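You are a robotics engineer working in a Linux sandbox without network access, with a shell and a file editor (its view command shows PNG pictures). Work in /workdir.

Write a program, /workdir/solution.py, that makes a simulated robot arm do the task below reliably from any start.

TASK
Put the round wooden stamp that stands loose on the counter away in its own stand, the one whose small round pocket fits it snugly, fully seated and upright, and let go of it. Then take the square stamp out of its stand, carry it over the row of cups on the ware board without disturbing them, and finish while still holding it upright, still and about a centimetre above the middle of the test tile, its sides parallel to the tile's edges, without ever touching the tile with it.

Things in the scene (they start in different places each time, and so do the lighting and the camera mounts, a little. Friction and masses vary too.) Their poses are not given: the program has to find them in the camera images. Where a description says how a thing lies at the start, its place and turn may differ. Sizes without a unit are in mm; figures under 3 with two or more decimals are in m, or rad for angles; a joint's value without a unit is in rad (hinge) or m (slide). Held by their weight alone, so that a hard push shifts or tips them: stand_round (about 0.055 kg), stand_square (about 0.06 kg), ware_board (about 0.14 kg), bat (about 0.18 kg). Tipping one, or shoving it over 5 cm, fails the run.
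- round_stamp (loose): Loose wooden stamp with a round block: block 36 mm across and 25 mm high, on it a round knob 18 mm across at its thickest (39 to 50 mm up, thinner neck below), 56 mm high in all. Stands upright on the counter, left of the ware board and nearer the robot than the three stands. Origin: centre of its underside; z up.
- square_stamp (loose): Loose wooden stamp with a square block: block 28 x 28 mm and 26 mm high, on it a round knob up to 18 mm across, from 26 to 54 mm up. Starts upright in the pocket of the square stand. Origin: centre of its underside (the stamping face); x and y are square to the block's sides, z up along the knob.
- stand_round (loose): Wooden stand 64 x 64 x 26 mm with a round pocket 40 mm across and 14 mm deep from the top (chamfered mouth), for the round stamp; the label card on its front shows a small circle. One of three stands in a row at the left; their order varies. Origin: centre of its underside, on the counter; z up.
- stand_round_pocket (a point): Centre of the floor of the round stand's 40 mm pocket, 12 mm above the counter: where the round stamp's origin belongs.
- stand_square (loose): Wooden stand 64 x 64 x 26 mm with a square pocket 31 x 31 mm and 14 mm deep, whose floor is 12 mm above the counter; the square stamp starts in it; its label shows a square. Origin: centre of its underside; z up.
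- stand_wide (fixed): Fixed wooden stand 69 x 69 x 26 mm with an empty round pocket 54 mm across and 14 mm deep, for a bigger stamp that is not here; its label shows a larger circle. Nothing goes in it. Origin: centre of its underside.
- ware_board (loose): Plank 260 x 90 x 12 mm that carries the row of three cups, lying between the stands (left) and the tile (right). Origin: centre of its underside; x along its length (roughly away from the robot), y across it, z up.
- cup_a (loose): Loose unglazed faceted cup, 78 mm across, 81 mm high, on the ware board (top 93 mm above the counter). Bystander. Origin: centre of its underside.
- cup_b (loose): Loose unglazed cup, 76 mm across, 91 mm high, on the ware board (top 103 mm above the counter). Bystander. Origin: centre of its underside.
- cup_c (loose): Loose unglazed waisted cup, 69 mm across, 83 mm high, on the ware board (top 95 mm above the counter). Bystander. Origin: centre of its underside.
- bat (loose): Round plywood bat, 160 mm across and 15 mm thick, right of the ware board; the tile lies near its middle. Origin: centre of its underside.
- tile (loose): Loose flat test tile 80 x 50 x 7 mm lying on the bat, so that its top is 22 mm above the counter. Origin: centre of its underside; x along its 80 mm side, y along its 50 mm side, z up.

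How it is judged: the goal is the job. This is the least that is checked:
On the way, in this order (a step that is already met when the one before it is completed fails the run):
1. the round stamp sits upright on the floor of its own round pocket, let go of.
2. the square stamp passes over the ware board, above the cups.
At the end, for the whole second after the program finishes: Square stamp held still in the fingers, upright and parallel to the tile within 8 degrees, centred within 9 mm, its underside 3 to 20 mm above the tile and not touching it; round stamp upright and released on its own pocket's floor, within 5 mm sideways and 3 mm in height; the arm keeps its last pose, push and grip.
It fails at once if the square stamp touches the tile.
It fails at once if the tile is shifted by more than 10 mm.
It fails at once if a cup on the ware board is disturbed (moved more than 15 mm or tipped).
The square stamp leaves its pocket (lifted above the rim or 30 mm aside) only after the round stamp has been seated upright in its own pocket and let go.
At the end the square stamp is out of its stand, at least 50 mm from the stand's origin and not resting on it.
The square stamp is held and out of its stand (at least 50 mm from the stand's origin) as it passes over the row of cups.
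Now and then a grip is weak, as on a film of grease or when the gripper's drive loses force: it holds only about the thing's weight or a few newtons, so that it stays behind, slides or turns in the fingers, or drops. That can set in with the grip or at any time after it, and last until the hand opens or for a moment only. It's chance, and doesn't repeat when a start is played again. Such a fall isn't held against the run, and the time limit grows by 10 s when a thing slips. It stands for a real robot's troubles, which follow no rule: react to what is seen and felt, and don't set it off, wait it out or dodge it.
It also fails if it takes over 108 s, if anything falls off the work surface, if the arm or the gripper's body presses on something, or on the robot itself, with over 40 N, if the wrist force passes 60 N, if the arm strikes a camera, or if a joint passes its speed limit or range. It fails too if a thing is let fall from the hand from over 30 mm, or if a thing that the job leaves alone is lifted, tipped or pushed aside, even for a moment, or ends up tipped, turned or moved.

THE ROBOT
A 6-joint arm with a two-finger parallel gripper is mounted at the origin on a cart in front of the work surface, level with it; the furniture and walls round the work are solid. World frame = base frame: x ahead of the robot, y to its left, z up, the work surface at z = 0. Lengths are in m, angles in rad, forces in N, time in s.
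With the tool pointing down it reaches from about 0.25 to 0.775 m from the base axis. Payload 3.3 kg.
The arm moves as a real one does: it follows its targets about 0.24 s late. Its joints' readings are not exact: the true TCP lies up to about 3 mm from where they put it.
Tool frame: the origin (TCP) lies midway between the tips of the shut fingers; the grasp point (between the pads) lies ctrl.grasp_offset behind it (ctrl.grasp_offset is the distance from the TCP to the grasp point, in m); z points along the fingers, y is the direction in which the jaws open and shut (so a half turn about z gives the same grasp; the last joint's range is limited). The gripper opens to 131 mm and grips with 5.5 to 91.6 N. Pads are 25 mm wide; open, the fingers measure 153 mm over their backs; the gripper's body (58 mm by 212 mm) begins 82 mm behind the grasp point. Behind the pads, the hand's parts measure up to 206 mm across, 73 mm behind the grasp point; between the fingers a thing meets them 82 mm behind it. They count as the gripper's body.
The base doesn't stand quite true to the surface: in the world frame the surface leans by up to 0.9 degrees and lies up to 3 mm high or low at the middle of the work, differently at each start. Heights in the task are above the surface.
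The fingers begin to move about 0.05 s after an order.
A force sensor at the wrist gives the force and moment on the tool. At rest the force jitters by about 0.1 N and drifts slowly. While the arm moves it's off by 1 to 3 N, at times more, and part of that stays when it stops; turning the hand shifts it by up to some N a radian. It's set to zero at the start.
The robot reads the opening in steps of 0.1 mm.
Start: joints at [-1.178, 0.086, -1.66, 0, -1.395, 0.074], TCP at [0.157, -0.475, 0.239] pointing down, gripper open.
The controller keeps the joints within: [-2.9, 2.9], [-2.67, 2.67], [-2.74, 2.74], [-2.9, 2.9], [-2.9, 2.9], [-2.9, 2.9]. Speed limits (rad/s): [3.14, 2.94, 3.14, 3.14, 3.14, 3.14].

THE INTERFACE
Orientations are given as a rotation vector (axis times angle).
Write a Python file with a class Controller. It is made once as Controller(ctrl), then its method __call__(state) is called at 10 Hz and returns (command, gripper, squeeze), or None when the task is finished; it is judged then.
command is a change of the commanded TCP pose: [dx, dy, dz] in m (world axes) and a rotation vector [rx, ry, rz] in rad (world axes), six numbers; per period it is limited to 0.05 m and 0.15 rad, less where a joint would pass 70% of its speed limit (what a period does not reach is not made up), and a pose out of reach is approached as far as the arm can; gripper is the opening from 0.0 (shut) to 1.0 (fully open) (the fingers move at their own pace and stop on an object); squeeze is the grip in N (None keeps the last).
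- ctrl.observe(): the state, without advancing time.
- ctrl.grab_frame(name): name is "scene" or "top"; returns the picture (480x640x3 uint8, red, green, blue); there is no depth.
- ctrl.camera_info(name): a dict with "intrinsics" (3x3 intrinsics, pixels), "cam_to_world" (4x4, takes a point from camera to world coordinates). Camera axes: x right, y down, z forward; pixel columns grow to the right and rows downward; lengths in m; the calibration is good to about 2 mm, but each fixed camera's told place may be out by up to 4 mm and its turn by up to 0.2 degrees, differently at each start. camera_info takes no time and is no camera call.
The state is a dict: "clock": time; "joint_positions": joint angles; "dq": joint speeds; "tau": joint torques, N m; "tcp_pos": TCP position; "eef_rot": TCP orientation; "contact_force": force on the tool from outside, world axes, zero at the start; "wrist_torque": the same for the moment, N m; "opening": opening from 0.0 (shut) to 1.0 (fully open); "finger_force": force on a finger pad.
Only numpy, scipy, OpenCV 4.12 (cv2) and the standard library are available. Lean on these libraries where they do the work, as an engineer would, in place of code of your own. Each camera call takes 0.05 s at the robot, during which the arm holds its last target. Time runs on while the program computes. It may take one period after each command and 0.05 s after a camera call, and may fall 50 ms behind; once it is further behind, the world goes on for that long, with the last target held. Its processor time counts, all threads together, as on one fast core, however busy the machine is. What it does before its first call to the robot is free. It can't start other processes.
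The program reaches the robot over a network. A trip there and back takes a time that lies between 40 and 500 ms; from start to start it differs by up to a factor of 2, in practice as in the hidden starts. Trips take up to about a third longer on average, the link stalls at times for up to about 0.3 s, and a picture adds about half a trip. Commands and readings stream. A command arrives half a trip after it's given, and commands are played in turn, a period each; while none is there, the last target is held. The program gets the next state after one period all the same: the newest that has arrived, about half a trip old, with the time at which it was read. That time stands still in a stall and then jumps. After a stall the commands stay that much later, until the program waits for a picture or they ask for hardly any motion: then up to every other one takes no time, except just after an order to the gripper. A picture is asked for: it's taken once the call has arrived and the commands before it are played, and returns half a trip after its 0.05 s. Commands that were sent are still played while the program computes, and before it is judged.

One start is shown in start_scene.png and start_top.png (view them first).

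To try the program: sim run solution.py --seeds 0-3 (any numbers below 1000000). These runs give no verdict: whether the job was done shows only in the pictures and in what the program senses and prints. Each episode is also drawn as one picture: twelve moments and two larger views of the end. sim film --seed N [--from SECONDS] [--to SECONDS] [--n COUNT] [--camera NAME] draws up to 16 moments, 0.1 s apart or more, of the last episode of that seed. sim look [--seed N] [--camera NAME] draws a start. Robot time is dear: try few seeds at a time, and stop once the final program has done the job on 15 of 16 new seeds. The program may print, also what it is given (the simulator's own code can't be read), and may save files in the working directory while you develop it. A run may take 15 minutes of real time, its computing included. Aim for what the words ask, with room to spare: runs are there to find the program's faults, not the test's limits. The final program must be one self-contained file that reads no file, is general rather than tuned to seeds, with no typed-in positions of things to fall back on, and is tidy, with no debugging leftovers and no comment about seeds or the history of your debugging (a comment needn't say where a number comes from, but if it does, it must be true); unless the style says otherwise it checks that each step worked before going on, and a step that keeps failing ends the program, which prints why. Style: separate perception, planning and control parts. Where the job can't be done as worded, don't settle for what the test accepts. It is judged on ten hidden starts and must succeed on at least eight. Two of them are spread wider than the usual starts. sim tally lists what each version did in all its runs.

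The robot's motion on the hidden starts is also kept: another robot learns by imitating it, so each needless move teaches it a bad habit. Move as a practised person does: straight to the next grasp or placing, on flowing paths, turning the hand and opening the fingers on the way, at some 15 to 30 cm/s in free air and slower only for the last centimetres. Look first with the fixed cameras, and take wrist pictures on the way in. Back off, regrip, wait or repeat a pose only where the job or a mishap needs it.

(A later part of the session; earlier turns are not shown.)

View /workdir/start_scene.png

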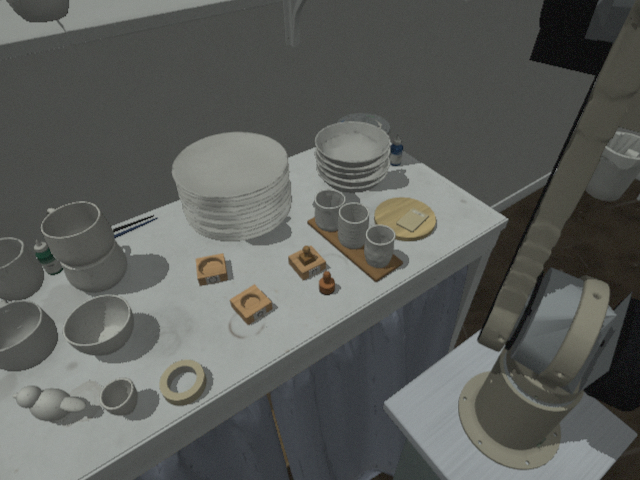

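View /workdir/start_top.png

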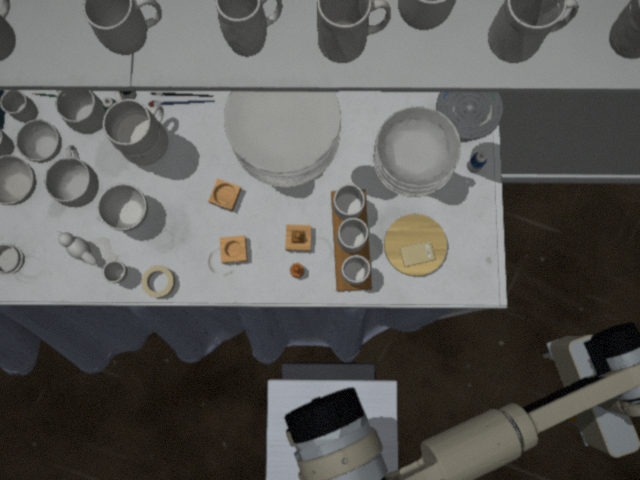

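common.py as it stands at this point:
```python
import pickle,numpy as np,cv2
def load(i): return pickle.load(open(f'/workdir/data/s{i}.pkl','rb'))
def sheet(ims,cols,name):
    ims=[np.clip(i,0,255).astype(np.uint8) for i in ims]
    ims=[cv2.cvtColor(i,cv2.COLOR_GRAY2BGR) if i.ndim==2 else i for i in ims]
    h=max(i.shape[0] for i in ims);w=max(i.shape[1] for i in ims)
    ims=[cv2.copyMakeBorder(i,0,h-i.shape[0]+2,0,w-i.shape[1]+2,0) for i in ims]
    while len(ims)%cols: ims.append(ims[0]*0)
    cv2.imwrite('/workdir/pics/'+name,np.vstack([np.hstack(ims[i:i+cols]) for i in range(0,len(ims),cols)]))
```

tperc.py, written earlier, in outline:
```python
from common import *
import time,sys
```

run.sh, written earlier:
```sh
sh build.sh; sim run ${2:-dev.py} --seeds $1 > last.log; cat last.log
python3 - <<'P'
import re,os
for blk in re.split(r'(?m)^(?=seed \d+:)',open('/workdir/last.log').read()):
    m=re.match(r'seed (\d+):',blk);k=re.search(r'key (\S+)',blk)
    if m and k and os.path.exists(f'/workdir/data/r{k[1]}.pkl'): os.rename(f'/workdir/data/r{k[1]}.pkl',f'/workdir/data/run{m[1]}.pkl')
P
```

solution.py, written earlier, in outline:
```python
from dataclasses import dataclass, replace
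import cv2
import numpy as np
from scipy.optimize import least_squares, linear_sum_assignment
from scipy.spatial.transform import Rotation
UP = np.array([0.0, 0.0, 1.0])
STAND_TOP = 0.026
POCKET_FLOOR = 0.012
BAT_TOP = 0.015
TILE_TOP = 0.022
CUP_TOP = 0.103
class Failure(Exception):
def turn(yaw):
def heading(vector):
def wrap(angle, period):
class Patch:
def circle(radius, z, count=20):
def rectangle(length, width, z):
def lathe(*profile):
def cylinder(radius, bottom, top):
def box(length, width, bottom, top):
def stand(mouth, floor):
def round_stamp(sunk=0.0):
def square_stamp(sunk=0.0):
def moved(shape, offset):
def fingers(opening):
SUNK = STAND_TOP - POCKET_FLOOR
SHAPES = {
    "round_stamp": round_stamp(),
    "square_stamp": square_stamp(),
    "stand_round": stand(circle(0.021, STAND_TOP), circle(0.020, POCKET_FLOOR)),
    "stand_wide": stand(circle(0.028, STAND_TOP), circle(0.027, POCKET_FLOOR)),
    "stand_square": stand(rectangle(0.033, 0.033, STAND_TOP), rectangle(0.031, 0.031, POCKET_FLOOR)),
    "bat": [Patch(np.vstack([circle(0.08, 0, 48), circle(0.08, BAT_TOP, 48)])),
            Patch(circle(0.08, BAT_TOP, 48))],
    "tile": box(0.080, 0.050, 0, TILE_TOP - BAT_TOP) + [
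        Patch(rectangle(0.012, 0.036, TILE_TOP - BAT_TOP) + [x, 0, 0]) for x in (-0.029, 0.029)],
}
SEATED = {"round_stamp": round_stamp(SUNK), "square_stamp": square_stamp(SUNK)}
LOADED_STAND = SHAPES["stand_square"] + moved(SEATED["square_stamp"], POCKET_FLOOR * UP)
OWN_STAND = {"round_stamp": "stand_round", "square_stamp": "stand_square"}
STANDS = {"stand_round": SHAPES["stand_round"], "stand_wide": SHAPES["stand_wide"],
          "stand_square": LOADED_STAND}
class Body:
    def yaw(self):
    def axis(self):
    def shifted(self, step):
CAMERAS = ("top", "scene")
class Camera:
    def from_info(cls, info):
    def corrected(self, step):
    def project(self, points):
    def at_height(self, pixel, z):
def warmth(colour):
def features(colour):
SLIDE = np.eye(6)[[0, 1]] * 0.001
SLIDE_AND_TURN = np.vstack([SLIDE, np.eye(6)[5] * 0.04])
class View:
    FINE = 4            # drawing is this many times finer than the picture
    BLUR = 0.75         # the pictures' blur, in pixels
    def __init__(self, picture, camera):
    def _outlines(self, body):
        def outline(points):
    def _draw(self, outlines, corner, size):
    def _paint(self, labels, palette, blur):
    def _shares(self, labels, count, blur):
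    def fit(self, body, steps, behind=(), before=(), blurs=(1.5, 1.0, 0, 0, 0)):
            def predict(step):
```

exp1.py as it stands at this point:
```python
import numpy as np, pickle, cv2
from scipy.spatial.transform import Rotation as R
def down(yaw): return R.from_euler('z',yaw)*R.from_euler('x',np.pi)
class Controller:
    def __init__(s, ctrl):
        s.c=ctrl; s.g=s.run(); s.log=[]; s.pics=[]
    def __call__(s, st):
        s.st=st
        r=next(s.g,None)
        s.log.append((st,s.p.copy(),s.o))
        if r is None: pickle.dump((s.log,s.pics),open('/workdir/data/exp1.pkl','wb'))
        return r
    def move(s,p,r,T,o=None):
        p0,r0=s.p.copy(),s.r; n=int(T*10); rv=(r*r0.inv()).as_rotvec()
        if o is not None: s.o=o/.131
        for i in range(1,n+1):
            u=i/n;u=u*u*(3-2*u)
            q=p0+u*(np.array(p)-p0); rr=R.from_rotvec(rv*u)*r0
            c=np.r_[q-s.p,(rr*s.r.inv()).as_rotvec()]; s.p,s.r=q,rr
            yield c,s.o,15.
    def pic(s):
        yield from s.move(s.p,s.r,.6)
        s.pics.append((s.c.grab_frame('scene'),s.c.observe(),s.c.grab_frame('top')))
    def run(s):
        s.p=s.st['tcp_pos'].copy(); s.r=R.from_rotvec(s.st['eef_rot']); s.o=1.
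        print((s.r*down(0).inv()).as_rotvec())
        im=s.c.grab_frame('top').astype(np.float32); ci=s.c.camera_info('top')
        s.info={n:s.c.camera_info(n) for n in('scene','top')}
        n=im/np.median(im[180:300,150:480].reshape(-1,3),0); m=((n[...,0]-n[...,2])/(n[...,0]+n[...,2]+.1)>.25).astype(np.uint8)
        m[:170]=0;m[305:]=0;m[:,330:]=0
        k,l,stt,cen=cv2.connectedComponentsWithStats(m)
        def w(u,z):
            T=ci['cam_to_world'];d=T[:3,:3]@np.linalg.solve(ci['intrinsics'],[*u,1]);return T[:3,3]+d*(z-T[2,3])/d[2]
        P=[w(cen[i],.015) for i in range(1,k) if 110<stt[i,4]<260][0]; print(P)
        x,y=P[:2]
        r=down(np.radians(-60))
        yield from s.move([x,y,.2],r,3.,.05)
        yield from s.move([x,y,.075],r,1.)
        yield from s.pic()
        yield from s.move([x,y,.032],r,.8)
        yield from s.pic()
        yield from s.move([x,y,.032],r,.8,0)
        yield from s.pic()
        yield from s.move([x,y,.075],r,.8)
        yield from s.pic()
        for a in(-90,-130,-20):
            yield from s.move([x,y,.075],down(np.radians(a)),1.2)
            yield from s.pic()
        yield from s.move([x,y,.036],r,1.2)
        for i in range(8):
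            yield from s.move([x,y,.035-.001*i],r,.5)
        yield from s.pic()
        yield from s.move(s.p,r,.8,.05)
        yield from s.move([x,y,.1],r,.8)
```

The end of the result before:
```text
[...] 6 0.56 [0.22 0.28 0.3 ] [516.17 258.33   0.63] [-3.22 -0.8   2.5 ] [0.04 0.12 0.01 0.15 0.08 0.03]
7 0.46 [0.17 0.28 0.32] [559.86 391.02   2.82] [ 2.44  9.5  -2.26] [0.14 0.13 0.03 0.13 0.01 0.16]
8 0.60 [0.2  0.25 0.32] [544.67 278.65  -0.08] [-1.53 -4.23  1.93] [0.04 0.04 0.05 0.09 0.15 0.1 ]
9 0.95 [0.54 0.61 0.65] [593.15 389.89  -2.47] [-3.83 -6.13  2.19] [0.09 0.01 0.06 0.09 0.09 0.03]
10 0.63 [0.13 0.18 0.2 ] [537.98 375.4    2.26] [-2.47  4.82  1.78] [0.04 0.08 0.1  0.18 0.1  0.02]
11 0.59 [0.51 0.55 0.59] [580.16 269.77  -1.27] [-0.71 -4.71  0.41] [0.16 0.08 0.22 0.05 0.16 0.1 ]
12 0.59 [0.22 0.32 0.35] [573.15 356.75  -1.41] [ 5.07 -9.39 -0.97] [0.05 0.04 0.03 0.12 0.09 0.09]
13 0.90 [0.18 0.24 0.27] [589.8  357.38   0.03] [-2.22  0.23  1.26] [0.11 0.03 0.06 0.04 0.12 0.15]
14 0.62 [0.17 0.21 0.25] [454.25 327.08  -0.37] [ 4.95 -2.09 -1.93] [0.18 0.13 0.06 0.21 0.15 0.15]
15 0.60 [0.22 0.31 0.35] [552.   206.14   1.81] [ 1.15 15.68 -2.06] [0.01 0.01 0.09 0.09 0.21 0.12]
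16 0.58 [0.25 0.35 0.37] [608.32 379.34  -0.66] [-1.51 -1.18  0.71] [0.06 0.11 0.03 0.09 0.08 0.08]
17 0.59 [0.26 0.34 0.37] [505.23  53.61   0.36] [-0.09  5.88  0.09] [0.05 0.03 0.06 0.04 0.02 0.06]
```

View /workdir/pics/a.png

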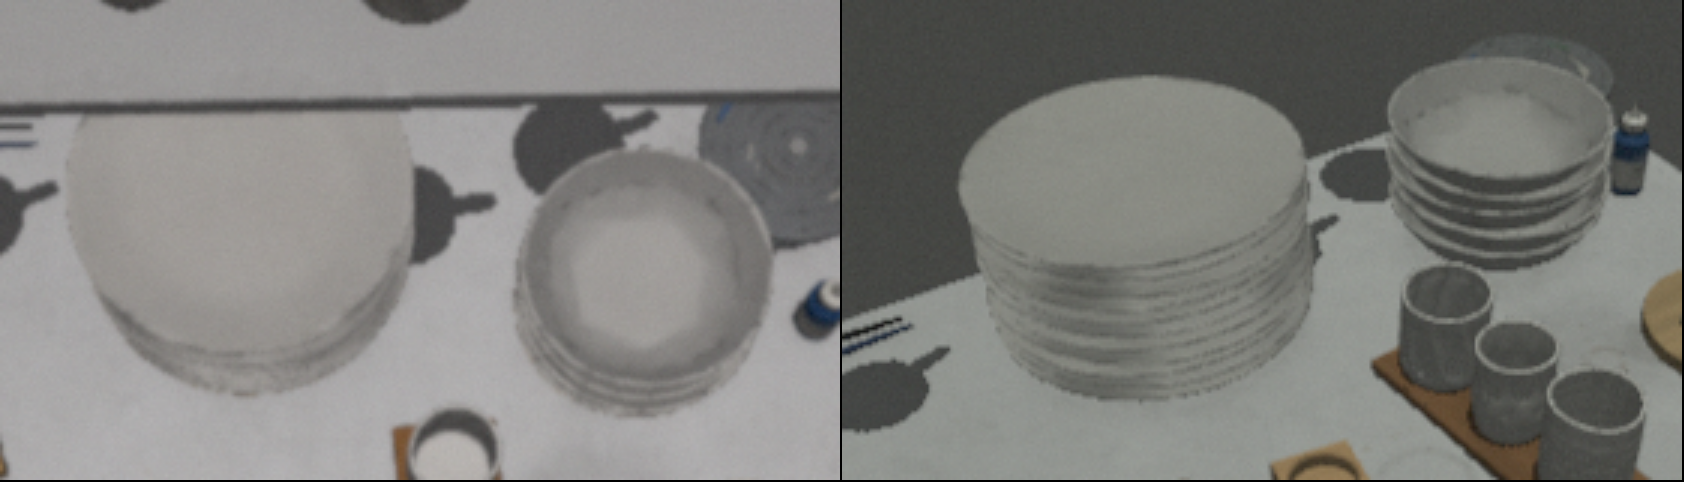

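```bash
cd /workdir; sh run.sh 3-6
```

```text
seed 3: stopped at 9.97 s: the program stopped with an error, or used up its computing time (9.97 s, 0.41 s of it while the program computed)
  peaks (forces smoothed over 0.04 s; joint_speed as a share of its limit): {'wrist_N': 8.1, 'joint_speed': 0.24}
  printed:
    Traceback (most recent call last):
      File "/workdir/dev.py", line 881, in __call__
        try: r=super().__call__(st)
               ~~~~~~~~~~~~~~~~^^^^
      File "/workdir/dev.py", line 778, in __call__
        return next(self.job, None)
      File "/workdir/dev.py", line 787, in run
        yield from self.put_round_away()
      File "/workdir/dev.py", line 837, in put_round_away
        self.note('pressed',t=t,dz=(self.hand().pos-pocket-H*UP)*1e3,f=arm.state['contact_force'])
        ~~~~~~~~~^^^^^^^^^^^^^^^^^^^^^^^^^^^^^^^^^^^^^^^^^^^^^^^^^^^^^^^^^^^^^^^^^^^^^^^^^^^^^^^^^
      File "/workdir/dev.py", line 878, in note
        s.notes.append((k,len(s.pics)-1,kw)); print('%.1f'%s.arm.state['clock'],k,{a:np.round(b,2) for a,b in kw.items() if a not in('guess','seen')})
                                                                                     ~~~~~~~~^^^^^
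    numpy._core._exceptions._UFuncOutputCastingError: Cannot cast ufunc 'multiply' output from dtype('float64') to dtype('bool') with casting rule 'same_kind'
    grip 0.01715842354017381 29.99968957294186 [-0.28  0.43  4.71]
    8.0 hover {'mis': np.float64(0.28), 'e': array([ 0.67, -1.81,  0.  ])}
    key 0.2129
seed 4: stopped at 10.49 s: the program stopped with an error, or used up its computing time (10.49 s, 0.44 s of it while the program computed)
  peaks (forces smoothed over 0.04 s; joint_speed as a share of its limit): {'wrist_N': 8.54, 'joint_speed': 0.28}
  printed:
    Traceback (most recent call last):
      File "/workdir/dev.py", line 881, in __call__
        try: r=super().__call__(st)
               ~~~~~~~~~~~~~~~~^^^^
      File "/workdir/dev.py", line 778, in __call__
        return next(self.job, None)
      File "/workdir/dev.py", line 787, in run
        yield from self.put_round_away()
      File "/workdir/dev.py", line 837, in put_round_away
        self.note('pressed',t=t,dz=(self.hand().pos-pocket-H*UP)*1e3,f=arm.state['contact_force'])
        ~~~~~~~~~^^^^^^^^^^^^^^^^^^^^^^^^^^^^^^^^^^^^^^^^^^^^^^^^^^^^^^^^^^^^^^^^^^^^^^^^^^^^^^^^^
      File "/workdir/dev.py", line 878, in note
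        s.notes.append((k,len(s.pics)-1,kw)); print('%.1f'%s.arm.state['clock'],k,{a:np.round(b,2) for a,b in kw.items() if a not in('guess','seen')})
                                                                                     ~~~~~~~~^^^^^
    numpy._core._exceptions._UFuncOutputCastingError: Cannot cast ufunc 'multiply' output from dtype('float64') to dtype('bool') with casting rule 'same_kind'
    grip 0.01701661838694923 30.000107599189505 [ 0.21 -0.13  6.87]
    8.5 hover {'mis': np.float64(0.15), 'e': array([-0.98, -1.34,  0.  ])}
    key 0.2520
seed 5: stopped at 9.02 s: the program stopped with an error, or used up its computing time (9.02 s, 0.47 s of it while the program computed)
  peaks (forces smoothed over 0.04 s; joint_speed as a share of its limit): {'wrist_N': 6.77, 'joint_speed': 0.24}
  printed:
    Traceback (most recent call last):
      File "/workdir/dev.py", line 881, in __call__
        try: r=super().__call__(st)
               ~~~~~~~~~~~~~~~~^^^^
      File "/workdir/dev.py", line 778, in __call__
        return next(self.job, None)
      File "/workdir/dev.py", line 787, in run
        yield from self.put_round_away()
      File "/workdir/dev.py", line 837, in put_round_away
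        self.note('pressed',t=t,dz=(self.hand().pos-pocket-H*UP)*1e3,f=arm.state['contact_force'])
        ~~~~~~~~~^^^^^^^^^^^^^^^^^^^^^^^^^^^^^^^^^^^^^^^^^^^^^^^^^^^^^^^^^^^^^^^^^^^^^^^^^^^^^^^^^
      File "/workdir/dev.py", line 878, in note
        s.notes.append((k,len(s.pics)-1,kw)); print('%.1f'%s.arm.state['clock'],k,{a:np.round(b,2) for a,b in kw.items() if a not in('guess','seen')})
                                                                                     ~~~~~~~~^^^^^
    numpy._core._exceptions._UFuncOutputCastingError: Cannot cast ufunc 'multiply' output from dtype('float64') to dtype('bool') with casting rule 'same_kind'
    grip 0.01701661838694923 29.999836128445168 [-0.34 -0.54  4.33]
    7.8 hover {'mis': np.float64(0.24), 'e': array([-0.52, -2.36, -0.  ])}
    key 0.2125
seed 6: stopped at 10.21 s: the program stopped with an error, or used up its computing time (10.21 s, 0.46 s of it while the program computed)
  peaks (forces smoothed over 0.04 s; joint_speed as a share of its limit): {'wrist_N': 12.73, 'joint_speed': 0.26}
  printed:
    Traceback (most recent call last):
      File "/workdir/dev.py", line 881, in __call__
        try: r=super().__call__(st)
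               ~~~~~~~~~~~~~~~~^^^^
      File "/workdir/dev.py", line 778, in __call__
        return next(self.job, None)
      File "/workdir/dev.py", line 787, in run
        yield from self.put_round_away()
      File "/workdir/dev.py", line 837, in put_round_away
        self.note('pressed',t=t,dz=(self.hand().pos-pocket-H*UP)*1e3,f=arm.state['contact_force'])
        ~~~~~~~~~^^^^^^^^^^^^^^^^^^^^^^^^^^^^^^^^^^^^^^^^^^^^^^^^^^^^^^^^^^^^^^^^^^^^^^^^^^^^^^^^^
      File "/workdir/dev.py", line 878, in note
        s.notes.append((k,len(s.pics)-1,kw)); print('%.1f'%s.arm.state['clock'],k,{a:np.round(b,2) for a,b in kw.items() if a not in('guess','seen')})
                                                                                     ~~~~~~~~^^^^^
    numpy._core._exceptions._UFuncOutputCastingError: Cannot cast ufunc 'multiply' output from dtype('float64') to dtype('bool') with casting rule 'same_kind'
    grip 0.016874813233724653 29.99983307221555 [-0.97  0.29  6.53]
    8.3 hover {'mis': np.float64(0.18), 'e': array([ 0.39, -0.26, -0.  ])}
    key 0.2377
seed 3 drawn, picture: /workdir/pics/film_23_3.png
seed 4 drawn, picture: /workdir/pics/film_23_4.png
seed 5 drawn, picture: /workdir/pics/film_23_5.png
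seed 6 drawn, picture: /workdir/pics/film_23_6.png
4 run
```

```bash
cd /workdir; sed -i 's/{a:np.round(b,2) for/{a:np.round(np.asarray(b,float),2).tolist() for/' src/z_dev.py; sh run.sh 6-7; cat > plog.py <<'E'
from common import *
import sys
from scipy.spatial.transform import Rotation as R
d=pickle.load(open(f'data/run{sys.argv[1]}.pkl','rb'));a,b=map(float,sys.argv[2:4]);n=int(sys.argv[4]) if len(sys.argv)>4 else 1
np.set_printoptions(precision=1,suppress=True,linewidth=200)
for s,p,w in d['log'][::n]:
    if a<=s['clock']<=b: print('%.2f'%s['clock'],p*1e3,s['tcp_pos']*1e3,s['contact_force'],'%.0f %.1f %.1f'%(w*1e3,s['opening']*131,s['finger_force']))
E
python3 plog.py 6 4.5 30
```

```text
seed 6: ran (10.33 s, 0.92 s of it while the program computed)
  peaks (forces smoothed over 0.04 s; joint_speed as a share of its limit): {'wrist_N': 5.13, 'joint_speed': 0.26}
  printed:
    grip 0.01701661838694923 22.46005856639446 [-0.88 -0.09 -0.51]
    the stamp slipped in the fingers
    key 0.2377
seed 7: ran (20.88 s, 0.46 s of it while the program computed)
  peaks (forces smoothed over 0.04 s; joint_speed as a share of its limit): {'wrist_N': 10.82, 'joint_speed': 0.27}
  printed:
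    grip 0.01701661838694923 29.999923490686342 [-1.39  0.76  7.19]
    8.8 hover {'mis': 0.12, 'e': [1.3, -2.02, -0.0]}
    10.1 pressed {'t': 1.0, 'dz': [1.79, 0.96, 14.11], 'f': [0.17, 0.33, 0.45]}
    11.0 seated {'mis': 0.08, 'e': [2.77, 1.67, -0.0]}
    grip 0.026801173959445042 30.022102296352386 [-3.61 -0.75  9.35]
    17.9 tile {'mis': 0.04, 'e': [-9.82, 3.4, 0.0]}
    19.4 tile {'mis': 0.08, 'e': [1.29, 14.93, 0.0]}
    key 0.2273
seed 6 drawn, picture: /workdir/pics/film_25_6.png
seed 7 drawn, picture: /workdir/pics/film_25_7.png
2 run
4.54 [450.6 198.4 152.7] [380.3  39.2 173.8] [-1.9 -0.3  0.6] 44 44.0 0.0
4.64 [461.6 223.7 149.5] [391.3  64.3 170.8] [-0.3  0.3  0.4] 44 44.0 0.0
4.74 [472.6 248.9 146.3] [402.2  89.5 167.8] [-0.3  0.4  0.8] 44 44.0 0.0
4.84 [483.6 274.1 142.5] [413.2 114.6 164.9] [0.3 0.5 0. ] 44 44.0 0.0
4.93 [494.4 298.7 135.7] [423.3 137.7 162.1] [0.4 0.7 0.6] 44 44.0 0.0
5.04 [504.2 321.3 124.1] [435.2 165.1 158.9] [-0.2  0.4  0.4] 44 44.0 0.0
5.13 [511.7 338.4 106.9] [445.3 188.2 156.1] [ 1.3 -0.7 -1.4] 44 44.0 0.0
5.24 [515.6 347.4  85.5] [457.3 215.6 152.8] [-1.4 -0.5 -1. ] 44 44.0 0.0
5.34 [516.4 349.1  65. ] [468.8 241.1 149.6] [ 1.   0.2 -2.5] 44 44.0 0.0
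5.44 [516.4 349.1  50.3] [480.4 266.6 145.4] [1.1 0.9 0.2] 44 44.0 0.0
5.54 [516.4 349.1  41.4] [490.7 290.7 138.5] [ 0.3 -0.2  3.6] 44 44.0 0.0
5.64 [516.4 349.1  36.4] [499.8 312.4 127.2] [-0.3  2.   1.5] 44 44.0 0.0
5.74 [516.4 349.1  33.5] [507.1 329.4 111.1] [-1.   1.4  1.5] 44 44.0 0.0
5.83 [516.4 349.1  33.5] [511.  339.1  93.5] [-1.1  0.7 -0.2] 44 44.0 0.0
5.93 [516.4 349.1  33.5] [513.  344.5  75. ] [-1.2  1.2  0.3] 44 44.0 0.0
6.04 [516.4 349.1  33.5] [515.8 348.   60. ] [-0.5  0.  -0.6] 0 44.0 0.0
6.14 [516.4 349.1  33.5] [517.2 349.4  49.8] [-0.5  0.6 -0.1] 0 44.0 0.0
6.24 [516.4 349.1  33.5] [516.9 349.3  42.2] [-0.8  0.4  0.6] 0 44.0 0.0
6.34 [516.4 349.1  33.5] [516.6 349.1  37.8] [-1.1  0.5 -0.2] 0 44.0 0.0
6.44 [516.4 349.1  33.5] [516.7 349.1  36. ] [-0.9  0.2 -0.1] 0 37.6 0.0
6.54 [516.4 349.1  33.5] [516.8 349.2  35.3] [-0.9 -0.3  0.1] 0 17.3 29.3
6.63 [516.4 349.1  33.5] [516.9 349.2  35.1] [-0.9 -0.1  4.2] 0 16.9 30.0
6.74 [516.4 349.1  36.1] [516.9 349.2  35. ] [-0.9 -0.1 -0.5] 0 17.0 22.5
6.83 [516.4 349.1  40.8] [516.6 349.   34.3] [-0.6  0.2  0.1] 0 17.7 1.3
6.94 [516.4 349.1  45.5] [516.4 348.8  33.8] [-0.7  0.2  0.2] 0 17.7 1.0
7.04 [516.4 348.9  53.7] [516.4 348.8  33.8] [-0.7  0.1  0.1] 0 17.7 1.0
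7.14 [516.4 345.4  66.5] [516.4 348.8  33.8] [-0.7  0.2  0.1] 0 17.7 1.0
7.24 [516.3 334.   78.7] [516.4 348.8  33.8] [-0.8  0.2  0.1] 0 17.7 1.0
7.34 [516.3 314.2  84.8] [516.2 348.7  33.8] [-0.3  0.4  0.1] 0 17.7 1.0
7.44 [516.2 291.1  85. ] [514.4 347.3  35.9] [-0.7 -0.2 -0.2] 0 17.7 1.0
7.54 [516.2 273.   82.6] [514.2 347.2  42.4] [-0.7 -0.3 -1.3] 0 17.7 1.0
7.64 [516.2 261.3  77.2] [514.8 347.6  52.7] [ 0.4  0.2 -1.3] 0 16.3 0.6
7.74 [516.2 261.3  77.2] [515.4 344.9  65.1] [-1.1  0.9  0.1] 0 3.7 0.0
7.83 [516.2 261.3  77.2] [518.2 336.6  76.8] [-0.1  1.1  1.2] 0 0.6 0.0
7.94 [516.2 261.3  77.2] [518.4 316.9  83.4] [ 0.3 -0.3  1.2] 0 0.4 0.0
8.03 [516.2 261.3  77.2] [516.3 297.   84.2] [-0.6 -1.3 -0.2] 0 0.4 0.0
8.14 [516.2 261.3  77.2] [515.7 278.   82. ] [-0.9 -1.3  0.6] 0 0.4 0.0
8.24 [516.2 261.3  77.2] [515.7 267.7  79.4] [-0.3 -0.6 -0.8] 0 0.4 0.0
8.34 [516.2 261.3  77.2] [515.9 263.6  78.2] [-1.  -0.4  0.2] 0 0.4 0.0
8.44 [516.2 261.3  77.2] [516.2 262.3  77.7] [-0.7  0.1  0.1] 0 0.4 0.0
8.54 [516.2 261.3  77.2] [516.2 261.8  77.6] [-0.7  0.1  0.3] 0 0.4 0.0
8.64 [516.2 261.3  77.2] [516.1 261.6  77.5] [-0.8  0.   0.2] 0 0.4 0.0
8.74 [516.2 261.3  77.2] [516.2 261.4  77.6] [-0.8  0.3  0.2] 0 0.4 0.0
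```

```bash
cd /workdir; python3 plog.py 7 7.5 30; cat > ppic.py <<'E'
from common import *
import sys, solution as S
from tperc import overlay
ims=[]
for k in sys.argv[1:]:
    d=pickle.load(open(f'data/run{k}.pkl','rb'))
    for p in d['pics'][2:]:
        c=S.Camera.from_info(d['info'][p['name']]); u=np.rint(c.project(p['state']['tcp_pos'])).astype(int)
        im=cv2.getRectSubPix(p['pic'][...,::-1].copy(),(70,70),(float(u[0]),float(u[1]+5)))
        im=np.clip(cv2.resize(im,None,fx=6,fy=6,interpolation=cv2.INTER_CUBIC)*1.5,0,255).astype(np.uint8);cv2.putText(im,'%s %.1f'%(k,p['state']['clock']),(5,20),0,.6,(0,0,255),2);ims.append(im)
sheet(ims,4,'a.png')
E
python3 ppic.py 7
```

View /workdir/pics/a.png

View /workdir/pics/film_25_7.png

```text
7.52 [555.8 386.4  93.5] [445.1 257.5 113.9] [-1.2 -0.3  0.6] 0 17.0 30.0
7.61 [559.3 390.4  80.8] [459.3 273.7 120.4] [-0.5  0.7  0.3] 0 17.0 30.0
7.71 [559.8 391.   72.6] [475.7 292.7 123.8] [ 0.4  0.1 -0.6] 0 17.0 30.0
7.82 [559.8 391.   69.8] [494.3 314.1 125. ] [ 0.8  0.4 -1.2] 0 17.0 30.0
7.91 [559.8 391.   69.8] [510.3 332.5 124.2] [-0.4  0.9  0.1] 0 17.0 30.0
8.01 [559.8 391.   69.8] [527.2 352.  120.4] [-1.  -0.2  0.9] 0 17.0 30.0
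8.11 [559.8 391.   69.8] [541.7 368.7 112.5] [ 0.4  1.3 -0.5] 0 17.0 30.0
8.21 [559.9 391.5  68.9] [550.9 379.8 101.2] [ 0.4  1.8 -0.6] 0 17.0 30.0
8.95 [559.9 392.3  67. ] [559.9 390.6  70.8] [-0.4  0.2 -0.5] 0 17.0 30.0
9.05 [560.  392.9  64.9] [559.9 390.7  70.6] [-0.3  0.4 -0.6] 0 17.0 30.0
9.14 [560.  393.   62.8] [559.9 390.7  70.4] [-0.2  0.3 -0.6] 0 17.0 30.0
9.25 [560.  393.   60.7] [559.9 390.7  70.4] [-0.4  0.3 -0.6] 0 17.0 30.0
9.35 [560.  393.   58.5] [559.9 390.7  70.3] [-0.5  0.3 -0.5] 0 17.0 30.0
9.46 [560.  393.   56.4] [560.  390.9  69.9] [-0.6  0.  -0.7] 0 17.0 30.0
9.55 [560.  393.   54.3] [560.  391.4  69. ] [-0.3  0.6 -0.2] 0 17.0 30.0
9.65 [560.  393.   52.2] [560.  392.   67.3] [-0.6  0.4 -0.4] 0 17.0 30.0
9.75 [560. 393.  50.] [560.2 392.5  65.6] [-0.4  0.2 -0.8] 0 17.0 30.0
9.86 [560.  393.   47.9] [560.6 393.   63.9] [-0.4  0.5 -0.1] 0 17.0 30.0
9.96 [560.8 393.2  63. ] [560.8 393.2  63. ] [-3.6 -2.9 10.8] 0 17.0 30.0
10.05 [560.8 393.2  63. ] [561.8 394.   62. ] [0.2 0.3 0.5] 40 17.0 30.0
10.15 [560.8 393.2  63. ] [562.  394.2  59.3] [-0.5  0.  -0.5] 40 17.0 30.0
10.25 [560.8 393.2  63. ] [561.1 393.5  56.1] [-0.5  0.6 -0.9] 40 17.0 30.0
10.36 [560.8 393.2  65.8] [560.6 393.   53.3] [-0.9  0.2 -0.8] 54 17.0 30.0
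11.08 [560.8 393.2  70.7] [560.6 393.1  62.7] [-0.4  0.4 -0.3] 54 40.0 0.0
11.18 [560.8 393.2  75.8] [560.6 393.1  62.9] [-0.6  0.2 -0. ] 54 40.0 0.0
11.28 [560.8 393.2  85.3] [560.7 393.1  63.1] [-0.4  0.2 -0.1] 54 40.0 0.0
11.37 [560.6 392.2  97.1] [560.7 393.1  63.2] [-0.4  0.3 -0.2] 54 40.0 0.0
11.37 [557.9 382.4 104.6] [560.7 393.1  63.2] [-0.4  0.3 -0.2] 54 40.0 0.0
11.37 [553.1 364.9 108.5] [560.7 393.1  63.2] [-0.4  0.3 -0.2] 54 40.0 0.0
11.68 [546.6 341.4 109.8] [560.6 393.1  66.9] [-0.4  0.   0.2] 54 53.9 0.0
11.79 [539.5 315.4 107.4] [561.  393.3  69.8] [-0.6  0.  -0.4] 54 54.0 0.0
11.88 [534.  295.6  97.9] [561.  393.4  70.7] [-0.7  0.4 -0.1] 54 54.0 0.0
11.93 [531.2 285.1  81.4] [560.9 393.3  70.9] [-0.2  0.3 -0.2] 54 54.0 0.0
12.08 [530.6 283.   61.7] [560.3 392.9  74.2] [-0.5  0.4 -1.2] 54 54.0 0.0
12.18 [530.6 283.   47.5] [560.4 392.9  81. ] [-0.7  1.  -0.8] 54 54.0 0.0
12.28 [530.6 283.   39. ] [560.1 392.4  90.4] [-0.6  0.8 -0.7] 54 54.0 0.0
12.38 [530.6 283.   34. ] [560.6 388.4 101.1] [-0.2  2.   0.7] 54 54.0 0.0
12.48 [530.6 283.   31.2] [556.8 374.8 107.1] [-1.1  1.2  0.2] 54 54.0 0.0
12.59 [530.6 283.   31.2] [549.8 352.9 110. ] [-0.2  0.3 -1.5] 54 54.0 0.0
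12.69 [530.6 283.   31.2] [544.3 331.  109.7] [-1.3  0.6  0.9] 54 54.0 0.0
12.79 [530.6 283.   31.2] [539.  311.1 104.3] [-1.5 -0.7  1.3] 0 54.0 0.0
12.88 [530.6 283.   31.2] [535.4 297.8  93.9] [-2.6 -0.2  1.6] 0 54.0 0.0
12.98 [530.6 283.   31.2] [533.2 289.7  79.8] [-1.   0.1  0.2] 0 54.0 0.0
13.09 [530.6 283.   31.2] [532.7 286.2  65.5] [-0.6 -0.3  1. ] 0 54.0 0.0
13.18 [530.6 283.   31.2] [532.1 284.9  53.2] [-0.8  0.8 -0.9] 0 54.0 0.0
13.28 [530.6 283.   31.2] [531.1 283.7  42.6] [ 0.1  0.2 -0.8] 0 54.0 0.0
13.38 [530.6 283.   31.2] [530.7 283.2  36.5] [-0.9 -0.6 -0.8] 0 53.7 0.0
13.48 [530.6 283.   31.2] [530.8 283.1  34. ] [-0.4 -0.  -0.5] 0 37.9 0.0
13.59 [530.6 283.   31.2] [530.9 283.   33.4] [-2.6 -0.1  8.8] 0 26.8 30.0
13.68 [530.6 283.   34.1] [530.9 283.   33.4] [-3.6 -0.7  9.4] 0 26.8 30.0
13.78 [530.6 283.   39. ] [530.9 283.   33.4] [-3.6 -0.8  9.3] 0 26.8 30.0
13.88 [530.6 283.   44.4] [530.9 283.   33.4] [-3.5 -0.8  9.4] 0 26.8 30.0
13.98 [530.6 283.   54.3] [530.9 283.   33.4] [-3.6 -0.8  9.4] 0 26.8 30.0
14.07 [530.4 281.9  70.1] [530.9 283.   33.4] [-3.6 -0.9  9.5] 0 26.8 30.0
14.18 [529.7 277.   91.3] [530.9 283.   33.4] [-3.6 -0.9  9.4] 0 26.8 30.0
14.28 [528.1 266.3 111.7] [530.9 283.   33.4] [-3.6 -0.7  9.4] 0 26.8 30.0
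14.38 [525.7 250.3 127. ] [530.9 283.   33.4] [-3.5 -0.8  9.4] 0 26.8 30.0
14.48 [522.4 228.6 137.5] [530.7 282.9  33.7] [-0.2  0.5 -0.8] 0 26.8 30.0
14.58 [518.4 202.1 142.8] [528.4 281.5  37. ] [ 0.1  0.1 -1.8] 0 26.8 30.0
14.69 [514.3 174.7 143.7] [528.4 281.2  47.1] [-1.   0.6 -0.7] 0 26.8 30.0
14.78 [510.1 147.2 143.7] [529.5 280.9  60.7] [-0.8  1.4 -1.5] 0 26.8 30.0
14.89 [506.  119.8 143.7] [530.  277.5  80.6] [-0.5  1.3  0.4] 0 26.8 30.0
14.98 [501.9  92.4 143.7] [529.6 270.8  98.2] [-1.6 -0.6  0.2] 0 26.8 30.0
15.08 [497.7  64.9 143.7] [530.3 259.9 117.3] [1.1 0.7 1.9] 0 26.8 30.0
15.18 [493.6  37.5 143.7] [528.8 242.5 131.6] [ 0.8  1.9 -0.1] 0 26.8 30.0
15.22 [489.4  10.1 143.7] [527.8 235.4 135. ] [1.  1.2 0.7] 0 26.8 30.0
15.39 [485.3 -17.4 143.7] [521.3 192.  145.1] [0.5 0.9 1.2] 0 26.8 30.0
15.48 [481.2 -44.8 143.7] [516.9 167.1 146.8] [-0.9  1.7 -1. ] 0 26.8 30.0
15.57 [477.1 -72.3 143.7] [512.  141.7 147.5] [-2.1 -0.4 -0.9] 0 26.8 30.0
15.68 [472.9 -99.7 143.7] [507.2 111.9 147.8] [-0.2  0.7 -1.6] 0 26.8 30.0
15.78 [ 468.8 -127.1  143.7] [503.2  84.5 147.9] [ 1.  -1.3 -0.2] 0 26.8 30.0
15.89 [ 464.7 -154.6  143.7] [498.7  54.7 148. ] [-0.   0.7  0.2] 0 26.8 30.0
15.97 [ 460.6 -182.   143.7] [495.3  31.9 148. ] [-2.9  1.1  0.2] 0 26.8 30.0
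16.08 [ 456.4 -209.4  141.9] [490.8   2.1 148. ] [-0.8 -0.3  0.1] 0 26.8 30.0
16.19 [ 452.5 -235.5  135.6] [486.4 -27.6 148. ] [-0.1  0.5 -1. ] 0 26.8 30.0
16.28 [ 449.4 -256.5  124. ] [482.6 -52.7 148. ] [-0.6  0.7 -1.6] 0 26.8 30.0
16.38 [ 447.2 -271.1  107.1] [478.4 -80.1 148. ] [-0.5  0.1 -0.9] 0 26.8 30.0
16.48 [ 446.1 -278.5   88. ] [ 473.  -107.4  148. ] [ 0.2 -1.   1.5] 0 26.8 30.0
16.59 [ 445.8 -280.5   73.4] [ 467.7 -136.8  148.2] [-0.4 -0.6 -0.2] 0 26.8 30.0
16.68 [ 445.7 -280.7   64.6] [ 464.4 -162.   148.3] [0.7 1.1 0.6] 0 26.8 30.0
16.79 [ 445.7 -280.7   61.6] [ 459.7 -191.3  146.9] [-0.  -0.4 -0.2] 0 26.8 30.0
16.88 [ 445.7 -280.7   61.6] [ 456.2 -215.2  143.1] [ 0.4 -1.1 -0.1] 0 26.8 30.0
16.98 [ 445.7 -280.7   61.6] [ 453.1 -236.7  135.6] [-1.2  0.1 -0.8] 0 26.8 30.0
17.08 [ 445.7 -280.7   61.6] [ 450.  -256.8  121.7] [-0.   0.1 -0.2] 0 26.8 30.0
17.18 [ 446.9 -280.8   59.9] [ 449.3 -269.8  106.8] [ 0.  -1.   1.2] 0 26.8 30.0
17.95 [ 448.9 -280.9   57. ] [ 446.  -280.9   62.6] [-0.5  0.4 -0.5] 0 26.8 30.0
18.07 [ 450.9 -281.    54.1] [ 445.9 -280.9   62.3] [-0.6  0.3 -0.2] 0 26.8 30.0
18.18 [ 452.9 -281.1   51.2] [ 445.9 -280.9   62.2] [-0.7  0.3 -0.4] 0 26.8 30.0
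18.27 [ 454.9 -281.2   48.4] [ 445.8 -280.9   62.1] [-0.7  0.1 -0.2] 0 26.8 30.0
18.38 [ 456.1 -281.3   46.6] [ 445.8 -280.9   62. ] [-0.9  0.4 -0.2] 0 26.8 30.0
18.47 [ 456.1 -281.3   46.6] [ 445.9 -281.    61.3] [-1.   0.3  0.1] 0 26.8 30.0
18.57 [ 456.1 -281.3   46.6] [ 445.9 -281.    59.1] [-1.2  0.5 -0.2] 0 26.8 30.0
18.67 [ 456.1 -281.3   46.6] [ 445.9 -281.    55.8] [-0.5  0.6 -1.1] 0 26.8 30.0
18.77 [ 456.1 -281.3   46.6] [ 447.6 -281.7   53.3] [-0.6 -0.2 -0.6] 0 26.8 30.0
```

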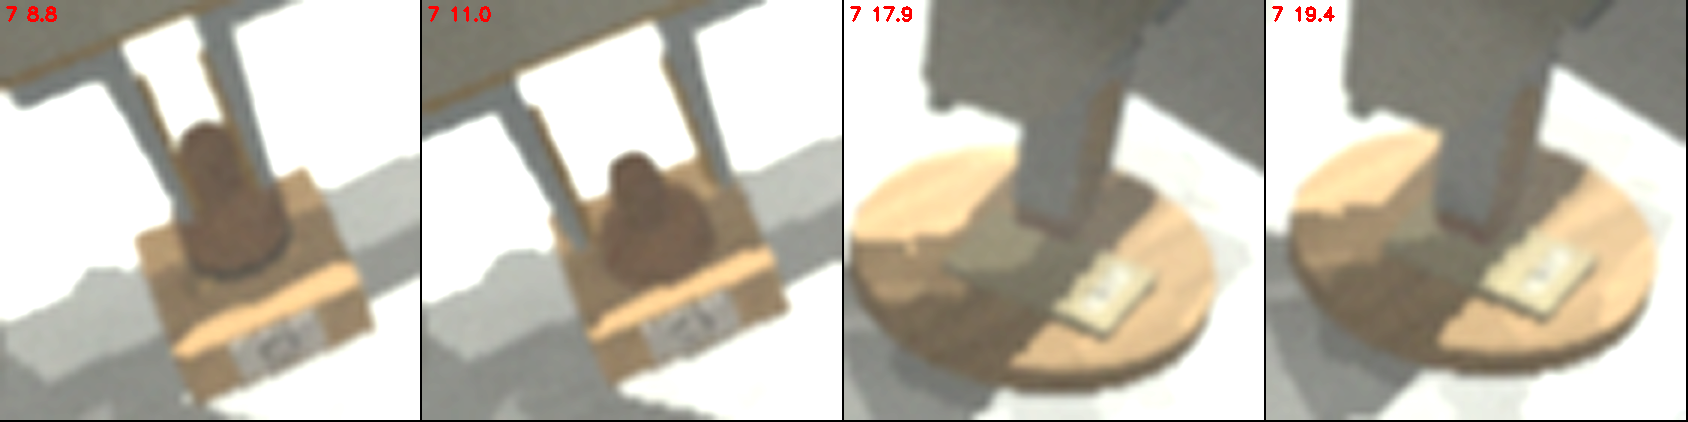

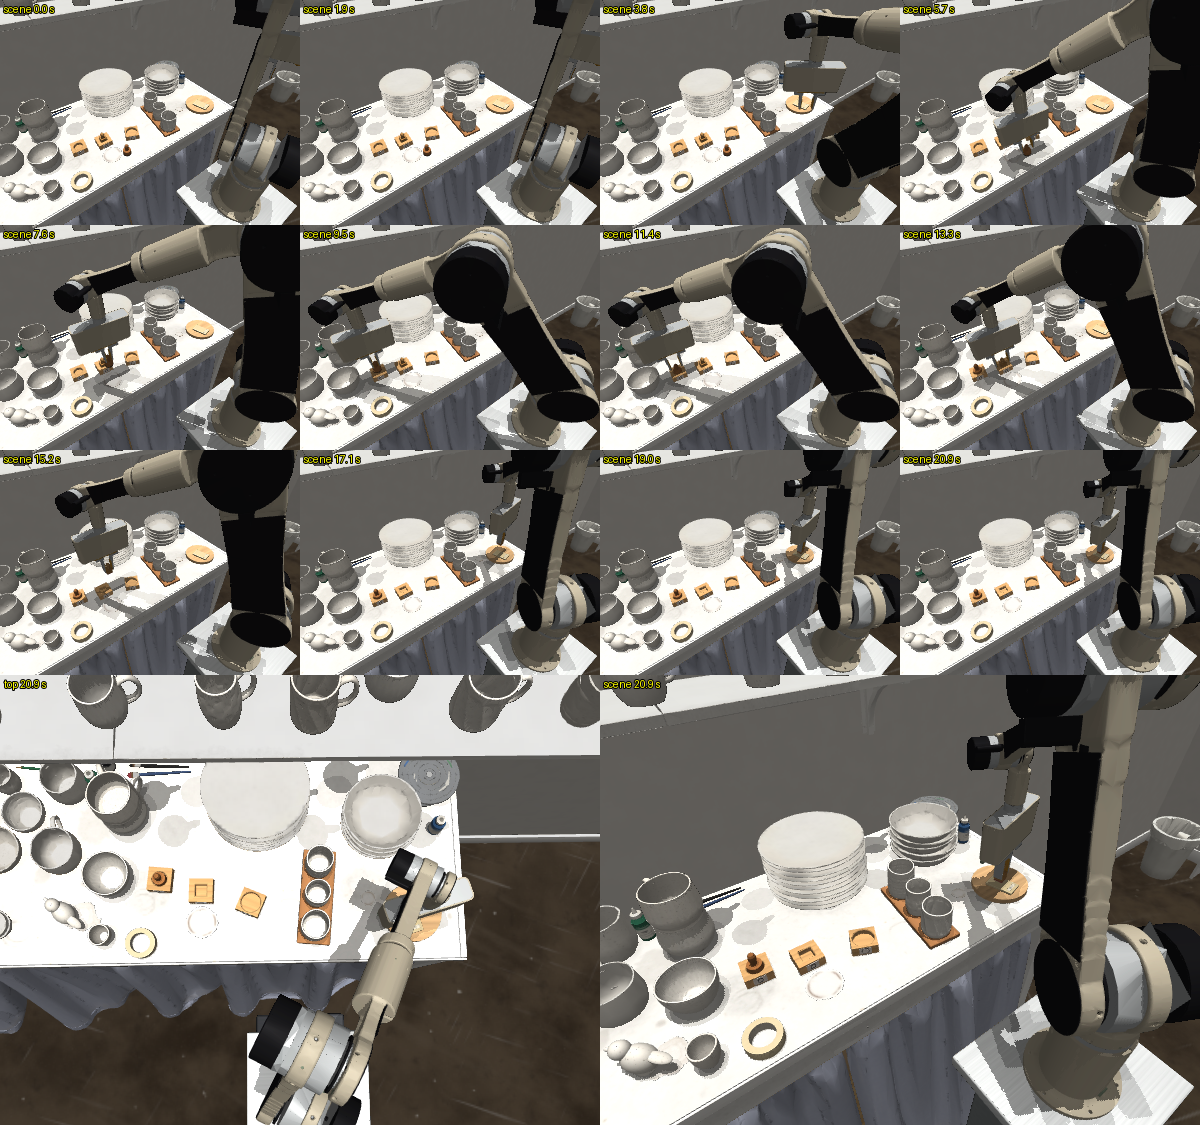

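```bash
cd /workdir; cat > tfing.py <<'E'
from common import *
import solution as S
from solution import *
np.set_printoptions(precision=2,suppress=True,linewidth=220)
def hand_of(st): return Body([],st['tcp_pos'].copy(),Rotation.from_rotvec(st['eef_rot'])*TOOL_DOWN.inv())
def ov(v,bs,pic,c3,f=10,half=24,g=1.6):
    c=np.rint(v.camera.project(c3)).astype(int)-half
    im=cv2.resize(np.ascontiguousarray(pic[c[1]:c[1]+2*half,c[0]:c[0]+2*half,::-1]),None,fx=f,fy=f,interpolation=cv2.INTER_CUBIC)
    im=np.clip(im*g,0,255).astype(np.uint8)
    for b in bs:
      for o in v._outlines(b):
        if o is not None: cv2.polylines(im,[np.rint(((o-c+.5)*f-.5)*16).astype(np.int32)],True,(255,0,0),1,cv2.LINE_AA,4)
    return im
def scene_of(d):
    return Scene({n:d[n][0] for n in CAMERAS},{n:Camera.from_info(d[n+'_info']) for n in CAMERAS})
if __name__=='__main__':
    items=[]
    sc=scene_of(load(3)); log,pics=pickle.load(open('data/exp1.pkl','rb'))
    items+=[(sc,pics[i][0],pics[i][1]) for i in(0,1,3,6)]
    sc=scene_of(load(7)); d=pickle.load(open('data/run7.pkl','rb'))
    items+=[(sc,p['pic'],p['state']) for p in d['pics'][2:]]
    ims=[];im2=[]
    for sc,pic,st in items:
        v=View(pic,sc.cameras['scene']);h=hand_of(st)
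        ims.append(ov(v,[replace(h,shape=s) for s in fingers(st['opening']*.131)],pic,h.pos+.01*UP,g=2.))
        c=np.rint(v.camera.project(h.pos+.01*UP)).astype(int)-24
        im2.append(cv2.resize(warmth(v.colour[c[1]:c[1]+48,c[0]:c[0]+48])*450+60,None,fx=10,fy=10,interpolation=cv2.INTER_NEAREST))
    sheet(ims[:4]+im2[:4]+ims[4:]+im2[4:],4,'a.png')
E
python3 tfing.py
```

View /workdir/pics/a.png

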